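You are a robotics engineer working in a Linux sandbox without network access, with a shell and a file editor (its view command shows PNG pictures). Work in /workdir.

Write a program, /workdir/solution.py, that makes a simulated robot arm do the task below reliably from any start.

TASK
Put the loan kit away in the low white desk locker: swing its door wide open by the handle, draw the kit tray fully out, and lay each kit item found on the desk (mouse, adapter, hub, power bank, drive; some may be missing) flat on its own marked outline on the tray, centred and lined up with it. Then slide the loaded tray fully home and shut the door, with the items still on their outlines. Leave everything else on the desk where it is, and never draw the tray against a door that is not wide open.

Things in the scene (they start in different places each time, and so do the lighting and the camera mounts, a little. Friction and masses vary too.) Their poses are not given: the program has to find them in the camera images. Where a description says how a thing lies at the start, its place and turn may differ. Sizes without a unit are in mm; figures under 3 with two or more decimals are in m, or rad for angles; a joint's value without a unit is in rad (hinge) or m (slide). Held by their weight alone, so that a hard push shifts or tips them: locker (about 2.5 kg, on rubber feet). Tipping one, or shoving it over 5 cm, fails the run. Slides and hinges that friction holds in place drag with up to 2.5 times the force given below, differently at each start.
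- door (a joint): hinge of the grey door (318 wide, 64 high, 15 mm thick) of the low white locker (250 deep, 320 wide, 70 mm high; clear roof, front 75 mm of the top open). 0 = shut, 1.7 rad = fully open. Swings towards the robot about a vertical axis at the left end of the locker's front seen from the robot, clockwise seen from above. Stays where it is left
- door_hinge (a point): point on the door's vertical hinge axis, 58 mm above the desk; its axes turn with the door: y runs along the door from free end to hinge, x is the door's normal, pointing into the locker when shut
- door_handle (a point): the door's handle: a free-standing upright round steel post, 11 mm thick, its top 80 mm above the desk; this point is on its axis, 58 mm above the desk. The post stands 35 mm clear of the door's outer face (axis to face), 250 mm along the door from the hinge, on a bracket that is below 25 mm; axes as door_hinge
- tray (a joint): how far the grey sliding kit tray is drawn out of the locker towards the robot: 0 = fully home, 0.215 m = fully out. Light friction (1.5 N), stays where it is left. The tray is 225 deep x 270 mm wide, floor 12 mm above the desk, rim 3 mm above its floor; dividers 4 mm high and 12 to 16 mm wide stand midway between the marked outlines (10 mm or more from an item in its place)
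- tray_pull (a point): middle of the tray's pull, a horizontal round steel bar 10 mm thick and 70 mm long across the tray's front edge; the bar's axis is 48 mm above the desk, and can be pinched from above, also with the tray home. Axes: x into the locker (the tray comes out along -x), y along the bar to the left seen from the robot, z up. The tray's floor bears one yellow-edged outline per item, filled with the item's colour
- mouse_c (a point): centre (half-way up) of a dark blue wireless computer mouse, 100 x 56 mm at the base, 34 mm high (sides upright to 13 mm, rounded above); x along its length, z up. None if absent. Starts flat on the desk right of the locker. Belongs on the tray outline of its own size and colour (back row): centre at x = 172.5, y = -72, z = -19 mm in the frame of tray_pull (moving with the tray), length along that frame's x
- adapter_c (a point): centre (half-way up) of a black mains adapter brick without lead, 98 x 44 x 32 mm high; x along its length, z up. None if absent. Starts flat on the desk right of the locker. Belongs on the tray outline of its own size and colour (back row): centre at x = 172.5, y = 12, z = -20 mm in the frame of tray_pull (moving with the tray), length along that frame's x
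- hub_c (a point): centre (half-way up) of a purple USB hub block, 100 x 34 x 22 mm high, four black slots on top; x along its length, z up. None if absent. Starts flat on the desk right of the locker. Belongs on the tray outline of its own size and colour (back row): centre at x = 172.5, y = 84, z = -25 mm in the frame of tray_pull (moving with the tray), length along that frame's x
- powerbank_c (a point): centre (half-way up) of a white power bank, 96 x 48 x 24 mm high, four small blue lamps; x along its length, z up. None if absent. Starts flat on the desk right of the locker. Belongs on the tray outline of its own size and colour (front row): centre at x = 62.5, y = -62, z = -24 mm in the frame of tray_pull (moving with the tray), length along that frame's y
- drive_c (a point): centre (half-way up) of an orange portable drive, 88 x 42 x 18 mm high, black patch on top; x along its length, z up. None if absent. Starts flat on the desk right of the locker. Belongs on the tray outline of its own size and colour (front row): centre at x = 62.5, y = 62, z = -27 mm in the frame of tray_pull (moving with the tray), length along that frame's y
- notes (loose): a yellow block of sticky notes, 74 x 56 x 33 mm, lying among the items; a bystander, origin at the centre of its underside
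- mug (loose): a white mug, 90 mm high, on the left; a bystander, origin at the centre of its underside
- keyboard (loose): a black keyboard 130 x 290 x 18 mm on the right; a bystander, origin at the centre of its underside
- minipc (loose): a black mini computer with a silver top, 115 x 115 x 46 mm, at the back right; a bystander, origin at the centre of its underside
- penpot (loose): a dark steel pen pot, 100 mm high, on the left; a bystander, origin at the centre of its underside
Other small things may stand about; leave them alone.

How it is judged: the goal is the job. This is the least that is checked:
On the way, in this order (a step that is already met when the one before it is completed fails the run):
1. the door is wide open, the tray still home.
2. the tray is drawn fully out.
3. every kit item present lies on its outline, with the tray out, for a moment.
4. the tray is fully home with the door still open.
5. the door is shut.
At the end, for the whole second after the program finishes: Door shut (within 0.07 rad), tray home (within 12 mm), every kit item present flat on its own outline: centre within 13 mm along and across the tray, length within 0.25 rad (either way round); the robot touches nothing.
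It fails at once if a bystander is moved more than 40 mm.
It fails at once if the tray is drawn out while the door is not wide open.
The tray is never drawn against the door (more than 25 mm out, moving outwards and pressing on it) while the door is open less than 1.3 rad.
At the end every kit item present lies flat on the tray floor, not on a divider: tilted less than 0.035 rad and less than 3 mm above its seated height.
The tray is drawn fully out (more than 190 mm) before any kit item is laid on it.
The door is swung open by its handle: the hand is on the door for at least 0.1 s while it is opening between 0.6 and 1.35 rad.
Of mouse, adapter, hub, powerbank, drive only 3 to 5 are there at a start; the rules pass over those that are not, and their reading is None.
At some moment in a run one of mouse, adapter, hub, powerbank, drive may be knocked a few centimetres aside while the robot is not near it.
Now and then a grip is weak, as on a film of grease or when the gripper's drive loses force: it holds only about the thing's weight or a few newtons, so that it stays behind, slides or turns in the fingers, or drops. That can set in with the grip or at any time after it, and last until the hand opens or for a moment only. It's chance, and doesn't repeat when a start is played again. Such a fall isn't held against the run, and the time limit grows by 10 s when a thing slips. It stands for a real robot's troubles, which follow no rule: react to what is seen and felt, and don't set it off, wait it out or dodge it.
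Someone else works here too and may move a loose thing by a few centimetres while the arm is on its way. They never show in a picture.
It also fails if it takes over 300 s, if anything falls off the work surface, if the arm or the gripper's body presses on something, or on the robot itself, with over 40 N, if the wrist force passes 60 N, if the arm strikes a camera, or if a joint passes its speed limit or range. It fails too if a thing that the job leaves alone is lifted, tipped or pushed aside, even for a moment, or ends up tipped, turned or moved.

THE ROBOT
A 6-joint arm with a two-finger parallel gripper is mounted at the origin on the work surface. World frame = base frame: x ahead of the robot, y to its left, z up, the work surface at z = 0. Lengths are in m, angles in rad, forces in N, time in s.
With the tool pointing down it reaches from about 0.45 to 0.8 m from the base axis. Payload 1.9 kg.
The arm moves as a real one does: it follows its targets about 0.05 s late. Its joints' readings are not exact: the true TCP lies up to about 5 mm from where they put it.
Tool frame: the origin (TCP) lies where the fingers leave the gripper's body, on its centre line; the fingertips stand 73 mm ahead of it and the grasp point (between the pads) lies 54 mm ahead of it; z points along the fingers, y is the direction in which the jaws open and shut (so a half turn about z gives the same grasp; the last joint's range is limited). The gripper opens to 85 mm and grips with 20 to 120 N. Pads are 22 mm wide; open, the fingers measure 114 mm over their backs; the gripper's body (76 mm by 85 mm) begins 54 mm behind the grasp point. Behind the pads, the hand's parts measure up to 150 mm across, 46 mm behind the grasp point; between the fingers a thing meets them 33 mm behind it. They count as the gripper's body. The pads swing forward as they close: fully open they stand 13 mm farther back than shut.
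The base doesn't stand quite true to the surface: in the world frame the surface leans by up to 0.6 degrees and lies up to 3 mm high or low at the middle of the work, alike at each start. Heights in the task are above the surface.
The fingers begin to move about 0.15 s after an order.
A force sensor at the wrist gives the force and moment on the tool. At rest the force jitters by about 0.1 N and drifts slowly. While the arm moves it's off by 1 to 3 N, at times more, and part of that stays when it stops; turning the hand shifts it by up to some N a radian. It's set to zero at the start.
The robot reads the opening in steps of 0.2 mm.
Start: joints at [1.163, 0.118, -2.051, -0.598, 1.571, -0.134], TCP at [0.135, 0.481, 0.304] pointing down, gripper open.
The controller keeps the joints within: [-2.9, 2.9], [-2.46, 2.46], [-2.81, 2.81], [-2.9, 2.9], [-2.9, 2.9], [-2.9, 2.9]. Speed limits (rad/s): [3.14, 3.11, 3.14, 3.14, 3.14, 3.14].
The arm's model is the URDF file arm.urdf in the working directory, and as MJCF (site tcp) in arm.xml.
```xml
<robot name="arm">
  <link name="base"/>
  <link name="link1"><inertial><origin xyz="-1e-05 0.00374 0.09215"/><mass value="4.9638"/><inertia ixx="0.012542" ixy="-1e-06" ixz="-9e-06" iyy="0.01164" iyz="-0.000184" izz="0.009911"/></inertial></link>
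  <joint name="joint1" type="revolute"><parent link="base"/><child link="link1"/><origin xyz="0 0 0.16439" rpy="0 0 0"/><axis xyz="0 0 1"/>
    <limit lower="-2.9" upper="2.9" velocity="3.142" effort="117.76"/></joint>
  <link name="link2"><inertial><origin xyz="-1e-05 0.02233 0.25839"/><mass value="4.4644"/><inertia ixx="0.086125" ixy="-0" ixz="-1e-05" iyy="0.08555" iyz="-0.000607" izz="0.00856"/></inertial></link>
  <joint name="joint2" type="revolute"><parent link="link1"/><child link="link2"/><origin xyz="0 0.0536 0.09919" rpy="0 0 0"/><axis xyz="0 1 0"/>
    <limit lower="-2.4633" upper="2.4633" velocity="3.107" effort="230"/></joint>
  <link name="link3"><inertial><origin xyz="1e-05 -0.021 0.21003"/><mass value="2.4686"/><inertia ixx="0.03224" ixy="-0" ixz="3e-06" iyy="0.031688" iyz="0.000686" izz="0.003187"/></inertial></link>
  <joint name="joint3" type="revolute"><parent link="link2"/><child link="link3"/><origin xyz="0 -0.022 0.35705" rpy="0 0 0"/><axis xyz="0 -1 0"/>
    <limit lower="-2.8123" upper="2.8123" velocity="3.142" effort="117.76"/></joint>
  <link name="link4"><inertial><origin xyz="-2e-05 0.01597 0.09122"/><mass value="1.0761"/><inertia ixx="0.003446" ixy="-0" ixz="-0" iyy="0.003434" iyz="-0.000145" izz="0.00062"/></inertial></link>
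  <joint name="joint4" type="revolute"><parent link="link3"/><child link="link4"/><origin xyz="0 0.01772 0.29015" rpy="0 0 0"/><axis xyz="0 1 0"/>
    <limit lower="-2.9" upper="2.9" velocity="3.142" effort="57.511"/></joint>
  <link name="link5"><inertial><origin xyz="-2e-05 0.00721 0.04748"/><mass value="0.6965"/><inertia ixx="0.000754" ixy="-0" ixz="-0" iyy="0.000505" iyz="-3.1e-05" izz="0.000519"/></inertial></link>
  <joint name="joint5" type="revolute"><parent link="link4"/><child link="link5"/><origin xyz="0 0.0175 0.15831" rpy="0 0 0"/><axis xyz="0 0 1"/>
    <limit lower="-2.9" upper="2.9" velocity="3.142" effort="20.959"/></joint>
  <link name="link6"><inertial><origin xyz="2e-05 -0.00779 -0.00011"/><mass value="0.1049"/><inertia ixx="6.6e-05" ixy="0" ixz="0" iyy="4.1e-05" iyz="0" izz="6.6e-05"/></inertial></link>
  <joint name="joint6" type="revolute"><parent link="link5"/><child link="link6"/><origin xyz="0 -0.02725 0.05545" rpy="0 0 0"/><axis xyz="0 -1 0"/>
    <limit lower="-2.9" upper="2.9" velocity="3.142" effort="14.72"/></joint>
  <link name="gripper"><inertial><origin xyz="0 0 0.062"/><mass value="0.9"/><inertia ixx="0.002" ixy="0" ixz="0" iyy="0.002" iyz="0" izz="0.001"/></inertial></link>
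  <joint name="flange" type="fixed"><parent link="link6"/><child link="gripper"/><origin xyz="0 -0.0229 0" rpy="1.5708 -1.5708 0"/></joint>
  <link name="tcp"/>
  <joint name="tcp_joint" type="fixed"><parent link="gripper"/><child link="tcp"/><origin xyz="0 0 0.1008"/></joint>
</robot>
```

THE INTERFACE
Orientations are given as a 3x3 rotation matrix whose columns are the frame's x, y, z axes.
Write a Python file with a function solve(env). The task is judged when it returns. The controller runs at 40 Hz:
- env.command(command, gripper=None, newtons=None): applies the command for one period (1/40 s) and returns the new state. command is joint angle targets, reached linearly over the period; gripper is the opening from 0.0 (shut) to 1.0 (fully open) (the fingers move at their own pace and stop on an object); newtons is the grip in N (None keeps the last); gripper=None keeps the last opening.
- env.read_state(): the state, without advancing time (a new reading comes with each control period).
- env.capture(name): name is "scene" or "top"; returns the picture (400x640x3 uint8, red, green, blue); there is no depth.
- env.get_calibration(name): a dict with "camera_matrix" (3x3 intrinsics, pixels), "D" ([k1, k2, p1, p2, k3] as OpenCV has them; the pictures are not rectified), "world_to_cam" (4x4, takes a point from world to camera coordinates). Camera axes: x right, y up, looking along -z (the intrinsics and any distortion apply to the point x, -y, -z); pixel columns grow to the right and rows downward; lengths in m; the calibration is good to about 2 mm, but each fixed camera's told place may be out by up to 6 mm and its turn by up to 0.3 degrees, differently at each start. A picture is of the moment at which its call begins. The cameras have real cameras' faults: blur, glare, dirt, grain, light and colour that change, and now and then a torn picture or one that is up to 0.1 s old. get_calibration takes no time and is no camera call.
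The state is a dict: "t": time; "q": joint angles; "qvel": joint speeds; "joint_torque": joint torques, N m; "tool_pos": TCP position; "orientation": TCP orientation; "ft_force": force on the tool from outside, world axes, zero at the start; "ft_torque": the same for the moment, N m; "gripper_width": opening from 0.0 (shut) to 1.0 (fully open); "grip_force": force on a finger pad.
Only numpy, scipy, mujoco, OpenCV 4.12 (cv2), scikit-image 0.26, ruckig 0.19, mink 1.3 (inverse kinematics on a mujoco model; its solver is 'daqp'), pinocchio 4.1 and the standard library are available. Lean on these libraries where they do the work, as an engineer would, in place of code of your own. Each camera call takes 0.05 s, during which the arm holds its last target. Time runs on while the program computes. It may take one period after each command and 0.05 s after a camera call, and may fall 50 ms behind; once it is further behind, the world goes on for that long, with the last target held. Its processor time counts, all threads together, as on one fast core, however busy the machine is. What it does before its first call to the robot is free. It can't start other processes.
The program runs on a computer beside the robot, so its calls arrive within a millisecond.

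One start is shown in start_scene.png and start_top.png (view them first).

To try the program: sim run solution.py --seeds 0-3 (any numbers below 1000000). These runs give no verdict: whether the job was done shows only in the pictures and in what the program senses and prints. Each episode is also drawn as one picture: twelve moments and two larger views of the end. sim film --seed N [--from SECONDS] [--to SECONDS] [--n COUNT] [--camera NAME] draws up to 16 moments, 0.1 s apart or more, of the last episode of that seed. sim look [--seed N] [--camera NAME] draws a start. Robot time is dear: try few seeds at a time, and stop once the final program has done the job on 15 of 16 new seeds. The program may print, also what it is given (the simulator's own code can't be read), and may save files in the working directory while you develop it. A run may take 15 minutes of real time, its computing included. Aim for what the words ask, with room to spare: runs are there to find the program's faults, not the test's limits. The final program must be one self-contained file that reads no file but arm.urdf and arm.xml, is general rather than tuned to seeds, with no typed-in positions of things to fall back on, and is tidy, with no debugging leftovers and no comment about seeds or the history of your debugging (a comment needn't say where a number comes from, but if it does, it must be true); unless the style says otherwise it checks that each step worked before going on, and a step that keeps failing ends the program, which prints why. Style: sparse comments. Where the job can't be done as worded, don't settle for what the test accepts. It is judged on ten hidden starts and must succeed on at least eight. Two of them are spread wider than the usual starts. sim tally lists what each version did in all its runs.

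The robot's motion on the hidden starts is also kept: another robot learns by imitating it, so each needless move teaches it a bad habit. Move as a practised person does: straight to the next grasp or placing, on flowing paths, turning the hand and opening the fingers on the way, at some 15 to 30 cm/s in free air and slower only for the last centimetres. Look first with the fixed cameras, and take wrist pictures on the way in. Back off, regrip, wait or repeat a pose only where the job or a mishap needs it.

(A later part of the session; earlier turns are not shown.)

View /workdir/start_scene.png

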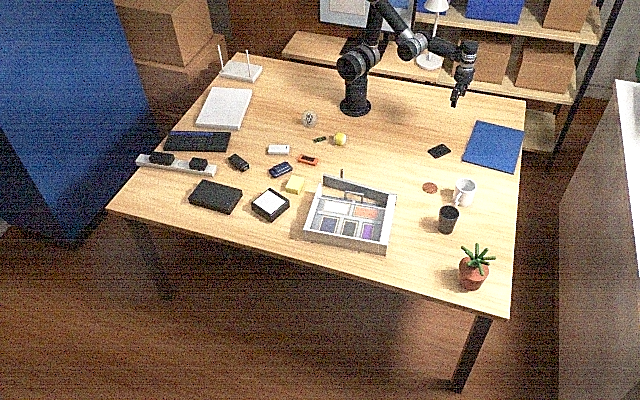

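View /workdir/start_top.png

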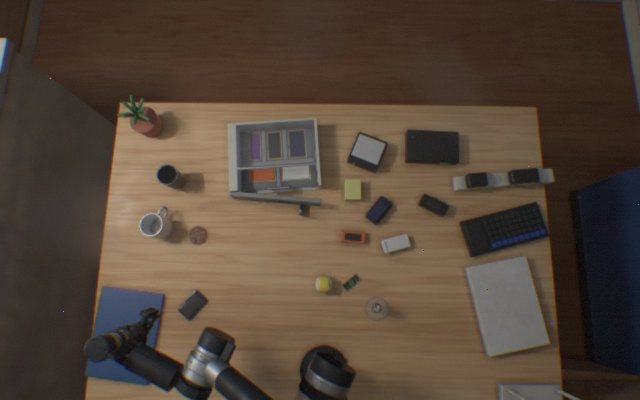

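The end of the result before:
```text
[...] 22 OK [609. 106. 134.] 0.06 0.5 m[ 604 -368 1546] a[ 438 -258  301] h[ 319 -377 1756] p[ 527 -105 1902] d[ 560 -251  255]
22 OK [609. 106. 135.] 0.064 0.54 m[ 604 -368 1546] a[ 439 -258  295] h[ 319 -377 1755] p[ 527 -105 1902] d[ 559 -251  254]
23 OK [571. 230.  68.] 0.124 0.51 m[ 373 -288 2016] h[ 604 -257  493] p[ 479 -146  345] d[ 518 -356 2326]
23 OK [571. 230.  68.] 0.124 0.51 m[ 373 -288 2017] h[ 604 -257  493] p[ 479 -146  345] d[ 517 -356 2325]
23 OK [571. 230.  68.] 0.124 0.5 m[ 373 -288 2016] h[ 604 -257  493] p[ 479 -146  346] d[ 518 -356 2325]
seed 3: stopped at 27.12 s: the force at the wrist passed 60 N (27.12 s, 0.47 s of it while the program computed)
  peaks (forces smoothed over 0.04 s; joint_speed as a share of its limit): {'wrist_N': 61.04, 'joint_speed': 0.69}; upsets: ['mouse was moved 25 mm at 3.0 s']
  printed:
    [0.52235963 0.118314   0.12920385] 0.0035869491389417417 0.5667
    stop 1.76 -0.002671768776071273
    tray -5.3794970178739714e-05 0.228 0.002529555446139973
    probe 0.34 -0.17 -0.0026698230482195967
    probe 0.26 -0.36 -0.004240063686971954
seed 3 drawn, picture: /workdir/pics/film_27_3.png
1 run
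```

```bash
cd /workdir; python3 -c "import matplotlib; print(1)"; ls data/x*; cat > px.py <<'E'
import pickle,json,sys,numpy as np
k={v:k for k,v in json.load(open('data/keys.json')).items()}[int(sys.argv[1])]
L,I,S,sh=pickle.load(open(f'data/x_{k}.pkl','rb'))
for i,(t,p,o,s) in enumerate(L):
    if t in('close','close2','open') or t.startswith('probe') and i+5<len(L) and L[i+5][0]!=t or i>len(L)-6 or (t in('swing','pull') and i%3==0) or i%12==0:
        c,n=np.cos(p[3]),np.sin(p[3]);f=s['ft_force']
        print(t,'%.2f'%s['t'],(p*1000).round(1),'F',np.round([c*f[0]+n*f[1],-n*f[0]+c*f[1],f[2]],1),'w %.1f g %.1f q3 %.2f'%(s['gripper_width']*85,s['grip_force'],s['q'][2]),'err',((s['tool_pos']-p[:3]-(0,0,.073))*1000).round(1))
E
python3 px.py 3
```

View /workdir/pics/film_27_3.png

```text
data/x_f4dac408.pkl
go 0.59 [ 135.1  481.2  230.4 1296.9] F [-0.  0. -0.] w 85.1 g 0.0 q3 -2.05 err [-0.  0.  0.]
go 0.89 [ 162.1  445.6  230.4 1191. ] F [ 3.1  1.7 -0.9] w 62.3 g 0.0 q3 -2.11 err [-8.8 11.3  0.5]
go 1.19 [214.6 376.3 230.4 984.7] F [-0.8 -1.  -1.2] w 44.9 g 0.0 q3 -2.23 err [-8.1 10.8  1.6]
go 1.49 [267.2 306.9 230.4 778.5] F [ 0.8 -0.1 -1.9] w 44.9 g 0.0 q3 -2.30 err [-7.3 11.2  2.6]
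go 1.79 [319.7 237.6 230.4 572.2] F [ 0.  -1.9  0.5] w 44.9 g 0.0 q3 -2.33 err [-7.  11.1  2.7]
go 2.09 [372.3 168.2 226.5 365.9] F [-0.7 -0.2  1.2] w 44.9 g 0.0 q3 -2.32 err [-9.7 10.   4.1]
go 2.39 [424.8  98.9 172.  159.7] F [-2.2  0.2  2.8] w 44.9 g 0.0 q3 -2.36 err [-7.6 10.6 12.8]
go 2.69 [471.2  37.6 112.  -22.7] F [ 2.3 -1.2 -1.7] w 44.9 g 0.0 q3 -2.33 err [-5.6  5.8 10.2]
go 2.99 [476.4  30.8  62.4 -42.8] F [-0.5 -0.5 -1.8] w 44.9 g 0.0 q3 -2.34 err [ 0.8 -0.7  5.1]
go 3.29 [476.4  30.8  47.2 -42.8] F [-0.  -0.5 -0.5] w 44.9 g 0.0 q3 -2.34 err [ 1.1 -0.7  4.5]
close 3.44 [476.4  30.8  45.  -42.8] F [-0.7 -0.4 -0.6] w 44.9 g 0.0 q3 -2.34 err [-0.1 -0.6 -0.5]
close 3.47 [476.4  30.8  45.  -42.8] F [-0.2 -0.4 -0.5] w 44.9 g 0.0 q3 -2.34 err [-0.1 -0.6 -0.6]
close 3.49 [476.4  30.8  45.  -42.8] F [ 0.1 -0.5  0. ] w 44.9 g 0.0 q3 -2.34 err [-0.1 -0.6 -0.6]
close 3.52 [476.4  30.8  45.  -42.8] F [ 0.  -0.4  0.1] w 44.9 g 0.0 q3 -2.34 err [-0.1 -0.6 -0.6]
close 3.54 [476.4  30.8  45.  -42.8] F [-0.1 -0.2 -0.2] w 44.9 g 0.0 q3 -2.34 err [-0.2 -0.6 -0.6]
close 3.57 [476.4  30.8  45.  -42.8] F [ 0.  -0.5  0.1] w 44.9 g 0.0 q3 -2.34 err [-0.1 -0.6 -0.6]
close 3.59 [476.4  30.8  45.  -42.8] F [ 0.1 -0.5 -0.3] w 42.6 g 0.0 q3 -2.34 err [-0.1 -0.6 -0.6]
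close 3.62 [476.4  30.8  45.  -42.8] F [ 0.1 -0.4 -0.3] w 39.1 g 0.0 q3 -2.34 err [-0.1 -0.5 -0.6]
close 3.64 [476.4  30.8  45.  -42.8] F [ 0.1 -0.4 -0.2] w 35.4 g 0.0 q3 -2.34 err [-0.1 -0.5 -0.6]
close 3.67 [476.4  30.8  45.  -42.8] F [-0.  -0.4 -0.1] w 31.9 g 0.0 q3 -2.34 err [-0.1 -0.5 -0.6]
close 3.69 [476.4  30.8  45.  -42.8] F [-0.  -0.3 -0.2] w 28.2 g 0.0 q3 -2.34 err [-0.1 -0.5 -0.6]
close 3.72 [476.4  30.8  45.  -42.8] F [-0.  -0.4 -0.1] w 24.4 g 0.0 q3 -2.34 err [-0.1 -0.5 -0.6]
close 3.74 [476.4  30.7  45.  -42.8] F [ 0.1 -0.3 -0.1] w 20.5 g 0.0 q3 -2.34 err [-0.1 -0.5 -0.6]
close 3.77 [476.4  30.7  45.  -42.8] F [ 1.3 15.6  2.1] w 17.0 g 6.1 q3 -2.34 err [-0.1  0.  -0.5]
close 3.79 [476.4  31.1  45.  -42.8] F [1.4 9.6 1.1] w 13.2 g 4.4 q3 -2.34 err [-0.   0.  -0.5]
close 3.82 [476.4  31.4  45.  -42.8] F [ 0.3 -1.6  4. ] w 9.9 g 33.3 q3 -2.34 err [-0.1  0.1 -0.5]
close 3.84 [476.4  31.3  45.  -42.8] F [0.2 0.5 2.7] w 9.9 g 31.8 q3 -2.34 err [-0.1  0.1 -0.4]
close 3.87 [476.4  31.4  45.  -42.8] F [0.3 2.5 2.4] w 9.9 g 31.8 q3 -2.34 err [-0.1  0.1 -0.4]
close 3.89 [476.4  31.4  45.  -42.8] F [0.4 2.6 2.4] w 9.9 g 31.8 q3 -2.34 err [-0.1  0.  -0.4]
close 3.92 [476.4  31.5  45.  -42.8] F [0.3 2.5 2.3] w 9.9 g 31.8 q3 -2.34 err [-0.1 -0.  -0.4]
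close 3.94 [476.4  31.6  45.  -42.8] F [0.2 2.5 2.3] w 9.9 g 31.8 q3 -2.34 err [-0.  -0.1 -0.4]
close 3.97 [476.4  31.6  45.  -42.8] F [0.4 2.6 2.4] w 9.9 g 31.8 q3 -2.34 err [-0.1 -0.2 -0.4]
close 3.99 [476.4  31.7  45.  -42.8] F [0.6 2.3 2.3] w 9.9 g 31.8 q3 -2.34 err [-0.1 -0.2 -0.4]
close 4.02 [476.4  31.8  45.  -42.8] F [0.6 2.  2.4] w 9.9 g 31.8 q3 -2.34 err [-0.1 -0.3 -0.4]
close 4.04 [476.4  31.8  45.  -42.8] F [0.6 1.7 2.5] w 9.9 g 31.8 q3 -2.34 err [-0.1 -0.3 -0.4]
close 4.07 [476.4  31.9  45.  -42.8] F [0.6 1.3 2.5] w 9.9 g 31.8 q3 -2.34 err [-0.1 -0.3 -0.4]
close 4.09 [476.4  31.9  45.  -42.8] F [0.5 1.2 2.6] w 9.9 g 31.8 q3 -2.34 err [-0.1 -0.3 -0.4]
close 4.12 [476.4  31.9  45.  -42.8] F [0.5 0.7 2.5] w 9.9 g 31.8 q3 -2.34 err [-0.1 -0.3 -0.4]
close 4.14 [476.4  32.   45.  -42.8] F [0.6 0.5 2.5] w 9.9 g 31.8 q3 -2.34 err [-0.1 -0.3 -0.4]
close 4.17 [476.4  32.   45.  -42.8] F [0.5 0.3 2.6] w 9.9 g 31.8 q3 -2.34 err [-0.1 -0.3 -0.4]
swing 4.19 [476.4  32.   45.  -42.8] F [0.5 0.3 2.5] w 9.9 g 31.9 q3 -2.34 err [-0.1 -0.3 -0.4]
swing 4.27 [476.   32.   45.  -44.4] F [ 0.7 -0.1 -0.1] w 9.9 g 31.6 q3 -2.34 err [ 0.3 -0.4 -0.4]
swing 4.34 [473.2  32.1  45.  -55.6] F [ 1.2 -1.4 -1.1] w 9.9 g 31.6 q3 -2.35 err [ 2.3 -0.4 -0.4]
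swing 4.42 [467.   32.4  45.  -80. ] F [ 1.7 -1.7 -2.8] w 9.9 g 31.4 q3 -2.36 err [ 4.5 -0.6 -0.3]
swing 4.49 [ 457.5   33.2   45.  -117.7] F [ 1.3 -1.8 -2.7] w 9.9 g 31.4 q3 -2.39 err [ 6.2 -0.8 -0.3]
swing 4.57 [ 444.8   35.    45.  -168.4] F [ 1.2  0.3 -3.1] w 9.9 g 31.3 q3 -2.42 err [ 8.  -1.6 -0.3]
swing 4.64 [ 430.4   37.9   45.  -226.8] F [-0.  -1.9 -3.4] w 9.9 g 31.4 q3 -2.47 err [ 8.6 -2.4 -0.3]
swing 4.72 [ 415.9   41.5   45.  -286. ] F [ 1.  -1.1 -4.1] w 9.9 g 31.4 q3 -2.52 err [ 8.1 -2.9 -0.4]
swing 4.79 [ 401.6   46.    45.  -345.1] F [ 1.4 -3.7 -6. ] w 9.9 g 31.3 q3 -2.57 err [ 7.7 -3.4 -0.3]
swing 4.87 [ 387.6   51.3   45.  -404.3] F [ -0.2   0.1 -10. ] w 9.9 g 30.9 q3 -2.62 err [ 7.4 -3.9 -0. ]
swing 4.94 [ 374.    57.6   45.  -463.4] F [-1.1 -5.3  4.4] w 9.9 g 32.9 q3 -2.66 err [ 7.3 -4.5 -0.5]
swing 5.02 [ 360.6   64.3   45.  -522.6] F [ 2.3 -5.5  5.2] w 9.9 g 35.0 q3 -2.69 err [ 9.  -5.1 -0.6]
swing 5.09 [ 347.6   71.8   45.  -581.7] F [ 3.  -9.1  7.5] w 9.9 g 44.7 q3 -2.70 err [11.4 -5.7 -1. ]
swing 5.17 [ 335.1   80.3   45.  -640.9] F [ 2.   1.4 -3.5] w 9.9 g 58.3 q3 -2.69 err [13.2 -6.  -0.8]
swing 5.24 [ 323.3   89.5   45.  -700. ] F [ 4.7 -5.3 -0.9] w 9.9 g 78.8 q3 -2.68 err [15.7 -6.  -0.2]
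swing 5.32 [ 311.8   99.3   45.  -759.2] F [ 5.  -4.2 -0.3] w 10.1 g 101.2 q3 -2.67 err [18.8 -5.9  0.2]
swing 5.39 [ 301.   109.9   45.  -818.3] F [ 3.6 -3.7  2.2] w 10.1 g 124.5 q3 -2.66 err [21.5 -5.5  0.3]
swing 5.47 [ 290.8  121.    45.  -877.5] F [ 2.7 -4.2  1.7] w 10.1 g 147.3 q3 -2.65 err [23.6 -4.9  0.3]
swing 5.54 [ 281.3  132.7   45.  -936.6] F [ 3.9 -3.6  1.8] w 10.1 g 167.9 q3 -2.64 err [24.9 -4.1  0.1]
swing 5.62 [ 272.4  145.    45.  -995.8] F [ 2.5 -4.8  5.1] w 10.1 g 184.2 q3 -2.64 err [25.5 -3.2 -0.1]
swing 5.69 [  264.3   157.7    45.  -1054.9] F [ 0.7 -6.1  6.7] w 10.1 g 195.1 q3 -2.64 err [25.4 -2.3 -0.2]
swing 5.77 [  256.8   170.9    45.  -1114.1] F [ 1.  -4.4  5.9] w 10.1 g 199.9 q3 -2.63 err [24.6 -1.4 -0.2]
swing 5.84 [  250.2   184.6    45.  -1173.2] F [ 0.  -8.7  4.7] w 10.1 g 196.0 q3 -2.63 err [23.6 -0.4  0.6]
swing 5.92 [  244.3   198.7    45.  -1232.4] F [-3.2 -7.3  3.7] w 10.1 g 182.1 q3 -2.64 err [23.   0.9  1.9]
swing 5.99 [  239.4   213.1    45.  -1291.5] F [-2.5 -4.   2.1] w 10.1 g 163.5 q3 -2.64 err [21.1  1.3  2.7]
swing 6.07 [  235.3   227.8    45.  -1350.7] F [-0.5 -2.2  1.2] w 10.1 g 140.7 q3 -2.65 err [18.3  1.1  3.2]
swing 6.14 [  232.4   242.8    45.  -1409.8] F [-0.3  0.4 -1. ] w 10.1 g 114.8 q3 -2.66 err [15.2  0.4  3.7]
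swing 6.22 [  230.6   257.9    45.  -1469. ] F [ 2.   5.9 -5.9] w 9.9 g 80.8 q3 -2.68 err [11.9 -1.6  3.7]
swing 6.29 [  230.    273.     45.  -1527.6] F [-0.5  7.1 -6.5] w 9.9 g 57.5 q3 -2.69 err [ 8.5 -4.   3.5]
swing 6.37 [  230.3   286.4    45.  -1579.3] F [-1.   7.4 -7.3] w 9.9 g 39.8 q3 -2.69 err [ 4.9 -5.   2.6]
swing 6.44 [  231.4   296.3    45.  -1618.2] F [ 1.4 13.6  4.8] w 9.9 g 33.5 q3 -2.69 err [ 1.9 -5.1  1.6]
swing 6.52 [  232.7   302.8    45.  -1643.8] F [1.7 4.6 6. ] w 9.9 g 32.2 q3 -2.68 err [ 0.3 -4.4  0.5]
swing 6.59 [  233.2   306.2    45.  -1657.3] F [1.1 0.7 8.2] w 9.9 g 31.5 q3 -2.67 err [ 0.2 -2.8  0.7]
swing 6.67 [  233.5   308.5    45.  -1666.3] F [0.9 0.5 6.7] w 9.9 g 31.0 q3 -2.66 err [ 0.2 -2.1  1.7]
swing 6.74 [  233.7   310.7    45.  -1675.2] F [1.5 1.1 1.6] w 9.9 g 30.4 q3 -2.66 err [ 0.2 -2.2  2.3]
swing 6.82 [  234.1   313.     45.  -1684. ] F [8.4 0.1 5.6] w 9.9 g 30.9 q3 -2.65 err [ 0.1 -2.3  2.1]
swing 6.89 [  234.5   315.2    45.  -1692.9] F [6.9 2.6 5.2] w 9.9 g 30.9 q3 -2.64 err [ 0.3 -2.3  1.7]
swing 6.97 [  235.    317.4    45.  -1701.8] F [6.  3.4 5.8] w 9.9 g 30.9 q3 -2.64 err [ 0.4 -2.3  1.6]
swing 7.04 [  235.6   319.6    45.  -1710.7] F [7.3 3.7 5.7] w 9.9 g 30.9 q3 -2.63 err [ 0.4 -2.4  1.6]
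swing 7.12 [  236.3   321.8    45.  -1719.5] F [6.2 4.  5.3] w 9.9 g 30.9 q3 -2.62 err [ 0.3 -2.4  1.5]
swing 7.19 [  236.9   323.9    45.  -1728.4] F [6.8 3.4 5.7] w 9.9 g 30.9 q3 -2.62 err [ 0.3 -2.5  1.4]
swing 7.27 [  237.6   326.1    45.  -1737.3] F [6.5 3.7 5.5] w 9.9 g 30.9 q3 -2.61 err [ 0.3 -2.5  1.3]
swing 7.34 [  238.2   328.3    45.  -1746.2] F [6.9 3.5 6.2] w 9.9 g 30.9 q3 -2.60 err [ 0.2 -2.5  1.2]
swing 7.42 [  238.9   330.4    45.  -1755. ] F [6.1 3.5 5.6] w 9.9 g 30.9 q3 -2.59 err [ 0.2 -2.6  1.1]
swing 7.49 [  239.6   332.6    45.  -1763.9] F [6.2 4.  6.2] w 9.9 g 30.9 q3 -2.59 err [ 0.2 -2.6  1. ]
swing 7.57 [  240.4   334.7    45.  -1772.8] F [6.3 3.6 5.8] w 9.9 g 30.9 q3 -2.58 err [ 0.1 -2.6  0.9]
swing 7.64 [  241.1   336.8    45.  -1781.6] F [6.3 3.3 6.4] w 9.9 g 31.0 q3 -2.57 err [ 0.1 -2.6  0.8]
swing 7.72 [  241.8   339.     45.  -1790.5] F [6.6 3.6 6.2] w 9.9 g 31.0 q3 -2.56 err [ 0.1 -2.6  0.8]
swing 7.79 [  242.5   340.7    45.  -1797.9] F [6.6 3.  6.3] w 9.9 g 31.0 q3 -2.56 err [ 0.1 -2.2  0.7]
swing 7.87 [  242.8   341.     45.  -1799.2] F [6.  2.  6.7] w 9.9 g 31.0 q3 -2.55 err [ 0.4 -1.1  0.8]
open 7.89 [  242.8   341.     45.  -1799.2] F [5.7 1.5 6.8] w 9.9 g 31.0 q3 -2.55 err [ 0.5 -1.   0.9]
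open 7.92 [  242.8   341.     45.  -1799.2] F [5.6 1.4 6.5] w 9.9 g 31.0 q3 -2.55 err [ 0.5 -1.   0.8]
open 7.94 [  242.8   341.     45.  -1799.2] F [5.7 1.4 6.6] w 9.9 g 31.0 q3 -2.55 err [ 0.5 -1.   0.8]
open 7.97 [  242.8   341.     45.  -1799.2] F [5.5 1.6 6.5] w 9.9 g 31.0 q3 -2.55 err [ 0.5 -1.   0.8]
open 7.99 [  242.8   341.     45.  -1799.2] F [5.6 1.5 6.5] w 9.9 g 31.0 q3 -2.55 err [ 0.5 -1.   0.8]
open 8.02 [  242.8   341.     45.  -1799.2] F [5.6 1.5 6.6] w 9.9 g 31.0 q3 -2.55 err [ 0.5 -1.   0.8]
open 8.04 [  242.8   341.     45.  -1799.2] F [ 0.8  0.2 -0.1] w 12.4 g 0.0 q3 -2.55 err [ 0.4 -0.9  0.8]
open 8.07 [  242.8   341.     45.  -1799.2] F [0.5 0.6 0.2] w 15.7 g 0.0 q3 -2.55 err [ 0.3 -0.9  0.7]
open 8.09 [  242.8   341.     45.  -1799.2] F [ 0.4 -0.   0.1] w 19.5 g 0.0 q3 -2.55 err [ 0.  -0.8  0.6]
open 8.12 [  242.8   341.     45.  -1799.2] F [ 0.8 -0.2 -0. ] w 23.2 g 0.0 q3 -2.55 err [-0.2 -0.7  0.5]
open 8.14 [  242.8   341.     45.  -1799.2] F [ 0.7 -0.4  0. ] w 26.9 g 0.0 q3 -2.55 err [-0.3 -0.7  0.4]
open 8.17 [  242.8   341.     45.  -1799.2] F [ 0.8 -0.4 -0.4] w 30.6 g 0.0 q3 -2.55 err [-0.3 -0.7  0.4]
open 8.19 [  242.8   341.     45.  -1799.2] F [ 0.9 -0.3 -0.3] w 34.4 g 0.0 q3 -2.55 err [-0.3 -0.6  0.4]
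open 8.22 [  242.8   341.     45.  -1799.2] F [ 0.7 -0.5 -0.3] w 38.1 g 0.0 q3 -2.55 err [-0.3 -0.5  0.4]
open 8.24 [  242.8   341.     45.  -1799.2] F [ 0.6 -0.3 -0.3] w 39.7 g 0.0 q3 -2.55 err [-0.2 -0.4  0.4]
open 8.27 [  242.8   341.     45.  -1799.2] F [ 0.5 -0.4 -0.1] w 40.0 g 0.0 q3 -2.55 err [-0.2 -0.3  0.5]
go2 8.49 [  242.8   341.     48.9 -1799.2] F [ 0.6  0.  -0.8] w 40.0 g 0.0 q3 -2.55 err [-0.4 -0.4 -4. ]
go2 8.79 [  247.9   336.9   108.6 -1792.7] F [ 0.  -2.   0.5] w 40.0 g 0.0 q3 -2.52 err [ -5.3   2.8 -10.7]
go2 9.09 [  306.1   290.5   120.  -1718.2] F [-0.6  1.   0.2] w 40.0 g 0.0 q3 -2.49 err [-12.6  10.3   1.2]
go2 9.39 [  374.2   236.3   120.  -1631.1] F [ 1.5 -1.6  0.2] w 40.0 g 0.0 q3 -2.43 err [-12.   10.3   0.6]
go2 9.69 [  442.2   182.1   120.  -1544.1] F [ 1.9 -0.4  1. ] w 40.0 g 0.0 q3 -2.32 err [-11.6  10.7   0.6]
go2 9.99 [  507.7   130.    110.1 -1460.3] F [ 1.2  0.4 -0.7] w 40.0 g 0.0 q3 -2.16 err [-8.7  9.8  7.8]
go2 10.29 [  522.4   118.3    56.7 -1441.6] F [ 2.  -0.5  0.4] w 40.0 g 0.0 q3 -2.13 err [0.6 2.6 5.6]
go2 10.59 [  522.4   118.3    40.4 -1441.6] F [ 0.6 -0.6 -0. ] w 40.0 g 0.0 q3 -2.13 err [0.6 2.  3.9]
close2 10.79 [  522.4   118.3    36.  -1441.6] F [ 0.2 -0.8 -0.9] w 40.0 g 0.0 q3 -2.13 err [-0.3  0.6 -0.8]
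close2 10.82 [  522.4   118.3    36.  -1441.6] F [ 0.3 -0.3  0.2] w 40.0 g 0.0 q3 -2.13 err [-0.3  0.5 -0.9]
close2 10.84 [  522.4   118.3    36.  -1441.6] F [ 0.3 -0.4 -0.5] w 40.0 g 0.0 q3 -2.13 err [-0.3  0.4 -0.9]
close2 10.87 [  522.4   118.3    36.  -1441.6] F [ 0.4 -0.3 -0.1] w 40.0 g 0.0 q3 -2.13 err [-0.3  0.3 -0.9]
close2 10.89 [  522.4   118.3    36.  -1441.6] F [ 0.5 -0.4 -0.5] w 40.0 g 0.0 q3 -2.13 err [-0.3  0.3 -0.8]
close2 10.92 [  522.4   118.3    36.  -1441.6] F [ 0.6 -0.4  0.1] w 40.0 g 0.0 q3 -2.13 err [-0.2  0.2 -0.8]
close2 10.94 [  522.4   118.3    36.  -1441.6] F [ 0.5 -0.3 -0.1] w 37.7 g 0.0 q3 -2.13 err [-0.2  0.2 -0.7]
close2 10.97 [  522.4   118.3    36.  -1441.6] F [ 0.4 -0.3 -0.1] w 34.2 g 0.0 q3 -2.13 err [-0.2  0.1 -0.7]
close2 10.99 [  522.4   118.3    36.  -1441.6] F [ 0.4 -0.3 -0.2] w 30.4 g 0.0 q3 -2.13 err [-0.2  0.1 -0.7]
close2 11.02 [  522.4   118.3    36.  -1441.6] F [ 0.4 -0.3 -0.1] w 26.7 g 0.0 q3 -2.13 err [-0.2  0.1 -0.7]
close2 11.04 [  522.4   118.3    36.  -1441.6] F [ 0.4 -0.4 -0.1] w 23.0 g 0.0 q3 -2.13 err [-0.2  0.1 -0.7]
close2 11.07 [  522.4   118.3    36.  -1441.6] F [ 0.4 -0.3 -0.2] w 19.3 g 0.0 q3 -2.13 err [-0.2  0.  -0.7]
close2 11.09 [  522.4   118.3    36.  -1441.6] F [ 0.4 -0.3 -0.2] w 15.5 g 0.0 q3 -2.13 err [-0.2  0.  -0.7]
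close2 11.12 [  522.4   118.3    36.  -1441.6] F [ 0.3  3.7 -1.5] w 11.8 g 2.6 q3 -2.13 err [-0.2  0.  -0.7]
close2 11.14 [  522.5   118.3    36.  -1441.6] F [ 0.1 -4.6  5.4] w 8.7 g 32.9 q3 -2.13 err [-0.3  0.  -0.7]
close2 11.17 [  522.4   118.3    36.  -1441.6] F [-0.5 -0.3  2.4] w 8.7 g 30.6 q3 -2.13 err [-0.1  0.  -0.6]
close2 11.19 [  522.4   118.3    36.  -1441.6] F [-0.8 -0.6  2.2] w 8.7 g 30.5 q3 -2.13 err [-0.1  0.  -0.6]
close2 11.22 [  522.4   118.3    36.  -1441.6] F [-0.5 -0.6  2. ] w 8.7 g 30.5 q3 -2.13 err [-0.1  0.  -0.6]
close2 11.24 [  522.4   118.3    36.  -1441.6] F [-0.5 -0.6  2.2] w 8.7 g 30.5 q3 -2.13 err [-0.1  0.  -0.6]
close2 11.27 [  522.4   118.3    36.  -1441.6] F [-0.5 -0.6  2.1] w 8.7 g 30.5 q3 -2.13 err [-0.1  0.  -0.6]
close2 11.29 [  522.4   118.3    36.  -1441.6] F [-0.6 -0.6  2.2] w 8.7 g 30.5 q3 -2.13 err [-0.1  0.  -0.6]
close2 11.32 [  522.4   118.3    36.  -1441.6] F [-0.5 -0.7  2.1] w 8.7 g 30.5 q3 -2.13 err [-0.1  0.  -0.6]
close2 11.34 [  522.4   118.3    36.  -1441.6] F [-0.5 -0.6  2.1] w 8.7 g 30.5 q3 -2.13 err [-0.1  0.  -0.6]
close2 11.37 [  522.4   118.3    36.  -1441.6] F [-0.6 -0.6  2.2] w 8.7 g 30.5 q3 -2.13 err [-0.1  0.  -0.7]
close2 11.39 [  522.4   118.3    36.  -1441.6] F [-0.4 -0.6  2.2] w 8.7 g 30.5 q3 -2.13 err [-0.1  0.  -0.6]
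pull 11.42 [  522.4   118.3    36.  -1441.6] F [-0.4 -0.5  2.1] w 8.7 g 30.5 q3 -2.13 err [-0.1  0.  -0.6]
pull 11.49 [  522.    118.3    36.  -1441.6] F [-0.4  0.5 -0.7] w 8.7 g 30.3 q3 -2.13 err [ 0.3  0.  -0.6]
pull 11.57 [  519.2   118.     36.  -1441.6] F [-1.1  2.4 -3.5] w 8.7 g 30.0 q3 -2.14 err [ 2.2  0.3 -0.5]
pull 11.64 [  513.    117.2    36.  -1441.6] F [ 0.   3.6 -4.9] w 8.7 g 29.9 q3 -2.15 err [ 4.3  0.6 -0.5]
pull 11.72 [  503.5   116.1    36.  -1441.6] F [-3.2  3.  -5.3] w 8.7 g 29.9 q3 -2.18 err [ 6.   1.  -0.6]
pull 11.79 [  491.1   114.6    36.  -1441.6] F [-3.9  1.8 -6.7] w 8.7 g 29.8 q3 -2.22 err [ 7.4  1.4 -0.6]
pull 11.87 [  477.7   113.     36.  -1441.6] F [-5.   4.4 -7. ] w 8.7 g 29.9 q3 -2.27 err [ 7.4  1.6 -0.6]
pull 11.94 [  464.3   111.5    36.  -1441.6] F [-6.2  3.5 -6.6] w 8.7 g 29.9 q3 -2.32 err [ 6.9  1.7 -0.7]
pull 12.02 [  450.9   110.     36.  -1441.6] F [-5.5  3.3 -8. ] w 8.7 g 29.8 q3 -2.36 err [ 6.8  1.9 -0.7]
pull 12.09 [  437.5   108.4    36.  -1441.6] F [-4.6  2.9 -8.4] w 8.7 g 29.7 q3 -2.41 err [ 6.7  1.9 -0.7]
pull 12.17 [  424.1   106.9    36.  -1441.6] F [-4.1  2.2 -8.3] w 8.7 g 29.5 q3 -2.46 err [ 6.7  1.8 -0.7]
pull 12.24 [  410.7   105.3    36.  -1441.6] F [-3.6  2.1 -8.6] w 8.7 g 29.3 q3 -2.50 err [ 6.7  1.7 -0.7]
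pull 12.32 [  397.3   103.7    36.  -1441.6] F [ -1.5   1.7 -14.1] w 8.7 g 28.9 q3 -2.55 err [ 6.7  1.5 -0.4]
pull 12.39 [  383.9   102.     36.  -1441.6] F [ -2.4   2.4 -12.7] w 8.7 g 28.9 q3 -2.60 err [7.1 1.4 0.7]
pull 12.47 [  370.5   100.3    36.  -1441.6] F [ -1.2   1.9 -13.2] w 8.7 g 28.9 q3 -2.64 err [7.4 1.4 1. ]
pull 12.54 [  357.1    98.6    36.  -1441.6] F [-1.1  0.2 -8. ] w 8.7 g 29.7 q3 -2.68 err [ 7.3  1.4 -0.9]
pull 12.62 [  344.8    97.2    36.  -1441.6] F [-6.1  2.5  4.6] w 8.7 g 30.6 q3 -2.70 err [ 8.8  1.6 -1.7]
pull 12.69 [  335.5    96.2    36.  -1441.6] F [-4.3  2.7 -7.3] w 8.7 g 29.3 q3 -2.70 err [ 9.4  1.6 -1.4]
pull 12.77 [  329.5    95.5    36.  -1441.6] F [ -0.6   0.8 -12.2] w 8.7 g 29.1 q3 -2.70 err [ 8.7  1.4 -0.6]
pull 12.84 [  326.4    95.2    36.  -1441.6] F [ -0.8   1.  -11.4] w 8.7 g 29.1 q3 -2.69 err [9.  1.3 0.2]
pull 12.92 [  324.1    94.9    36.  -1441.6] F [ -1.5   3.2 -11.5] w 8.7 g 29.1 q3 -2.69 err [ 9.6  1.3 -0.2]
pull 12.99 [  321.9    94.7    36.  -1441.6] F [ -1.4   2.3 -11.7] w 8.7 g 29.1 q3 -2.69 err [ 9.8  1.3 -1.3]
pull 13.07 [  319.7    94.5    36.  -1441.6] F [ -0.9   1.6 -10.5] w 8.7 g 29.2 q3 -2.69 err [10.2  1.3 -1.8]
pull 13.14 [  317.4    94.3    36.  -1441.6] F [ -1.2   2.1 -11.1] w 8.7 g 29.2 q3 -2.68 err [10.9  1.4 -1.9]
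pull 13.22 [  315.2    94.     36.  -1441.6] F [ -1.2   1.8 -11.6] w 8.7 g 29.1 q3 -2.68 err [11.6  1.4 -2. ]
pull 13.29 [  313.     93.8    36.  -1441.6] F [ -0.4   1.  -10.7] w 8.7 g 29.2 q3 -2.68 err [12.2  1.5 -2.1]
pull 13.37 [  310.7    93.5    36.  -1441.6] F [  1.5   3.9 -11.3] w 8.5 g 29.2 q3 -2.67 err [13.3  1.5 -2. ]
pull 13.44 [  308.5    93.2    36.  -1441.6] F [  0.8   4.4 -11.9] w 8.5 g 29.2 q3 -2.67 err [14.1  1.5 -2.1]
pull 13.52 [  306.3    92.9    36.  -1441.6] F [  1.    3.4 -10.4] w 8.5 g 29.3 q3 -2.67 err [14.7  1.5 -2.3]
pull 13.59 [  304.     92.6    36.  -1441.6] F [  1.3   4.  -13.3] w 8.5 g 29.1 q3 -2.67 err [15.2  1.6 -2.5]
pull 13.67 [  301.8    92.3    36.  -1441.6] F [  1.    4.  -11.7] w 8.5 g 29.1 q3 -2.66 err [15.9  1.6 -2.7]
pull 13.74 [  299.6    92.     36.  -1441.6] F [  1.1   4.3 -11.5] w 8.5 g 29.1 q3 -2.66 err [16.8  1.7 -2.8]
pull 13.82 [  297.4    91.7    36.  -1441.6] F [  1.4   4.4 -11.6] w 8.5 g 29.1 q3 -2.65 err [17.5  1.8 -3. ]
pull 13.89 [  296.1    91.5    36.  -1441.6] F [  1.4   3.1 -12. ] w 8.5 g 29.1 q3 -2.65 err [17.6  1.7 -3.1]
open2 14.19 [  296.     91.5    36.  -1441.6] F [ 0.4 -0.2 -0.1] w 21.7 g 0.0 q3 -2.65 err [18.4  1.5 -2.6]
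go3 14.59 [  296.     91.5    42.5 -1441.6] F [ 0.8 -0.2 -1.1] w 35.0 g 0.0 q3 -2.64 err [17.6  1.4 -8.6]
go3 14.89 [  296.6    87.6   108.3 -1451.8] F [ 0.5 -0.9  1.3] w 35.0 g 0.0 q3 -2.55 err [ 17.5   4.3 -13.1]
go3 15.19 [  308.2    18.8   125.  -1636. ] F [0.1 0.5 0.6] w 3.1 g 0.0 q3 -2.48 err [17.9 11.3 -0.7]
go3 15.49 [  322.7   -67.    125.  -1865.4] F [0.1 0.9 1.2] w 0.0 g 0.0 q3 -2.52 err [12.9  6.7  1.2]
go3 15.79 [  336.7  -150.1   123.  -2087.7] F [ 0.1  1.1 -1.1] w 0.0 g 0.0 q3 -2.59 err [3.1 7.4 4.6]
go3 16.09 [  340.   -170.     71.7 -2140.8] F [ 1.5 -1.7 -1.8] w 0.0 g 0.0 q3 -2.65 err [ 2.3 -2.5 11. ]
go3 16.39 [  340.   -170.     27.4 -2140.8] F [ 1.5 -0.8 -0.9] w 0.0 g 0.0 q3 -2.67 err [ 0.7 -1.3  0.1]
go3 16.69 [  340.   -170.     12.8 -2140.8] F [ 1.3 -0.   0.3] w 0.0 g 0.0 q3 -2.67 err [ 0.5 -1.2  2.3]
probe0 17.09 [  340.   -170.     11.7 -2140.8] F [ 0.2 -0.4  0.1] w 0.0 g 0.0 q3 -2.67 err [ 0.1 -0.8 -0.7]
probe0 17.39 [  340.   -170.      8.1 -2140.8] F [ 0.7 -0.  -0.3] w 0.0 g 0.0 q3 -2.66 err [ 0.9 -1.2  1.3]
probe0 17.69 [  340.   -170.      4.5 -2140.8] F [0.4 0.3 0.3] w 0.0 g 0.0 q3 -2.66 err [ 0.8 -0.6  0.6]
probe0 17.99 [ 3.4000e+02 -1.7000e+02  9.0000e-01 -2.1408e+03] F [ 0.3  0.1 -0.1] w 0.0 g 0.0 q3 -2.66 err [ 0.8 -0.6  0.5]
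probe0 18.24 [ 3.4000e+02 -1.7000e+02 -2.1000e+00 -2.1408e+03] F [ 0.2  0.4 -0.1] w 0.0 g 0.0 q3 -2.66 err [ 0.8 -0.6  0.5]
probe0 18.27 [  340.   -170.     -2.4 -2140.8] F [ 0.1 -0.  -0.2] w 0.0 g 0.0 q3 -2.66 err [ 0.8 -0.6  0.5]
probe0 18.29 [  340.   -170.     -2.7 -2140.8] F [ 0.  -0.1  0.1] w 0.0 g 0.0 q3 -2.66 err [ 0.8 -0.6  0.5]
probe0 18.32 [  340.   -170.     -3.  -2140.8] F [0.1 0.  0.6] w 0.0 g 0.2 q3 -2.66 err [ 0.8 -0.6  0.5]
probe0 18.34 [  340.   -170.     -3.3 -2140.8] F [-0.1 -6.2 14.5] w 0.0 g 7.2 q3 -2.66 err [ 0.9 -0.6  0.6]
go3 18.59 [  340.   -170.     21.1 -2140.8] F [-0.6  0.2 -1.3] w 0.0 g 0.0 q3 -2.66 err [  1.1  -0.7 -13.6]
go3 18.89 [  339.7  -170.8    95.6 -2142.7] F [-0.5  0.4 -0.4] w 0.0 g 0.0 q3 -2.65 err [  0.8   0.5 -12.2]
go3 19.19 [  317.   -224.6   125.  -2271.8] F [0.9 0.4 0.5] w 0.0 g 0.0 q3 -2.58 err [ 8.5 13.5  3.7]
go3 19.49 [  283.3  -304.8   125.  -2464.2] F [-0.2  1.4 -0.6] w 0.0 g 0.0 q3 -2.51 err [ 7.2 13.1  1.2]
go3 19.79 [  260.4  -359.1    96.7 -2594.7] F [0.7 2.5 0.1] w 0.0 g 0.0 q3 -2.43 err [ 3.5  1.9 12.3]
go3 20.09 [  260.   -360.     38.2 -2596.8] F [ 0.5  0.4 -1.5] w 0.0 g 0.0 q3 -2.46 err [ 2.5 -0.8  8.6]
go3 20.39 [  260.   -360.     18.6 -2596.8] F [ 1.1  0.3 -0.1] w 0.0 g 0.0 q3 -2.46 err [2.  0.1 3.2]
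go3 20.69 [  260.   -360.     12.  -2596.8] F [ 0.8  0.1 -0.2] w 0.0 g 0.0 q3 -2.46 err [-0.1  1.  -1.2]
probe1 21.09 [  260.   -360.      9.6 -2596.8] F [ 0.8  0.2 -0.1] w 0.0 g 0.0 q3 -2.45 err [ 0.1 -0.4  2. ]
probe1 21.39 [  260.   -360.      6.  -2596.8] F [ 0.6 -0.4  0.2] w 0.0 g 0.0 q3 -2.45 err [-0.1 -0.1  0.7]
probe1 21.69 [ 2.6000e+02 -3.6000e+02  2.4000e+00 -2.5968e+03] F [ 0.3 -0.1  0.4] w 0.0 g 0.0 q3 -2.45 err [-0.1 -0.   0.5]
probe1 21.99 [ 2.6000e+02 -3.6000e+02 -1.2000e+00 -2.5968e+03] F [ 0.4 -0.3 -0.4] w 0.0 g 0.0 q3 -2.45 err [-0.1 -0.1  0.5]
probe1 22.19 [  260.   -360.     -3.6 -2596.8] F [ 0.5 -0.1 -0.1] w 0.0 g 0.0 q3 -2.45 err [-0.1 -0.   0.5]
probe1 22.22 [  260.   -360.     -3.9 -2596.8] F [ 0.6 -0.  -0.4] w 0.0 g 0.0 q3 -2.45 err [-0.1 -0.   0.5]
probe1 22.24 [  260.   -360.     -4.2 -2596.8] F [ 0.6 -0.1 -0.1] w 0.0 g 0.0 q3 -2.45 err [-0.1 -0.   0.5]
probe1 22.27 [  260.   -360.     -4.5 -2596.8] F [ 0.7 -0.4  0.1] w 0.0 g 0.0 q3 -2.45 err [-0.1 -0.1  0.5]
probe1 22.29 [  260.   -360.     -4.8 -2596.8] F [ 0.5 -4.4 11.5] w 0.0 g 5.8 q3 -2.45 err [-0.1 -0.1  0.6]
go3 22.59 [  260.   -360.     31.7 -2596.8] F [0.3 0.9 0.1] w 0.0 g 0.0 q3 -2.45 err [  0.3  -0.6 -15. ]
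go3 22.89 [  259.8  -356.1   105.6 -2587.6] F [ 1.5 -0.7 -0.2] w 0.0 g 0.0 q3 -2.44 err [ -0.1  -3.1 -11.4]
go3 23.19 [  255.3  -286.4   125.  -2422.6] F [-0.1  0.2  0.6] w 0.0 g 0.0 q3 -2.56 err [ -0.1 -17.    0.9]
go3 23.49 [  249.8  -199.6   125.  -2217. ] F [ 0.7  0.6 -0.5] w 0.0 g 0.0 q3 -2.53 err [  7.7 -25.4  -1.7]
go3 23.79 [  244.2  -112.8   125.  -2011.3] F [-1.1  0.4 -1.2] w 0.0 g 0.0 q3 -2.42 err [ 21.5 -33.9  -7.1]
go3 24.09 [  238.7   -26.    125.  -1805.7] F [-0.5  0.6 -1.2] w 0.0 g 0.0 q3 -2.37 err [ 34.4 -31.  -11.1]
go3 24.39 [  233.1    60.9   125.  -1600.1] F [ 0.9 -0.6 -0.2] w 0.0 g 0.0 q3 -2.36 err [ 39.1 -17.9 -11.9]
go3 24.69 [  227.6   147.7   125.  -1394.5] F [2.8 2.1 2. ] w 0.0 g 0.0 q3 -2.40 err [33.3 -5.4 -7.6]
go3 24.99 [  222.1   234.5   125.  -1188.9] F [-1.9  0.6  0.9] w 0.0 g 0.0 q3 -2.50 err [19.4 -3.2  0.7]
go3 25.29 [ 216.5  321.3  125.  -983.3] F [1.  0.5 1.6] w 0.0 g 0.0 q3 -2.60 err [  4.  -12.7   1.2]
go3 25.59 [ 211.   408.1  125.  -777.7] F [-0.1 -0.6  1.6] w 0.0 g 0.0 q3 -2.39 err [  3.8 -13.4   1.2]
go3 25.89 [ 205.4  495.   125.  -572.1] F [ 0.2 -1.   1.3] w 0.0 g 0.0 q3 -2.13 err [  4.3 -13.5   1. ]
go3 26.19 [ 200.5  571.6  115.1 -390.5] F [-0.2  1.8  0.7] w 0.0 g 0.0 q3 -1.86 err [ 4.7 -6.6  8.3]
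go3 26.49 [ 200.   580.    56.7 -370.7] F [-0.1 -0.7 -0.2] w 0.0 g 0.0 q3 -1.83 err [ 4.1  0.9 10.6]
go3 26.79 [ 200.   580.    23.6 -370.7] F [ 0.6 -0.4 -0.6] w 0.0 g 0.0 q3 -1.83 err [ 3.4 -0.2  1.7]
go3 26.99 [ 200.   580.    13.7 -370.7] F [ 1.  -0.5 -0.4] w 0.0 g 0.0 q3 -1.83 err [1.6 0.5 3.7]
go3 27.02 [ 200.   580.    12.8 -370.7] F [ 0.3 -0.7 -0.3] w 0.0 g 0.0 q3 -1.83 err [1.3 0.4 3.2]
go3 27.04 [ 200.   580.    12.2 -370.7] F [ 0.5 -0.8 -0.3] w 0.0 g 0.0 q3 -1.83 err [1.1 0.2 2.3]
go3 27.07 [ 200.   580.    12.  -370.7] F [  2.5 -32.7  54. ] w 0.0 g 28.8 q3 -1.83 err [1.1 0.5 2.1]
go3 27.09 [ 200.   580.    12.  -370.7] F [  3.3 -52.9  59.1] w 0.0 g 30.1 q3 -1.83 err [1.1 0.6 2.2]
Traceback (most recent call last):
  File "<string>", line 1, in <module>
    import matplotlib; print(1)
    ^^^^^^^^^^^^^^^^^
ModuleNotFoundError: No module named 'matplotlib'
```

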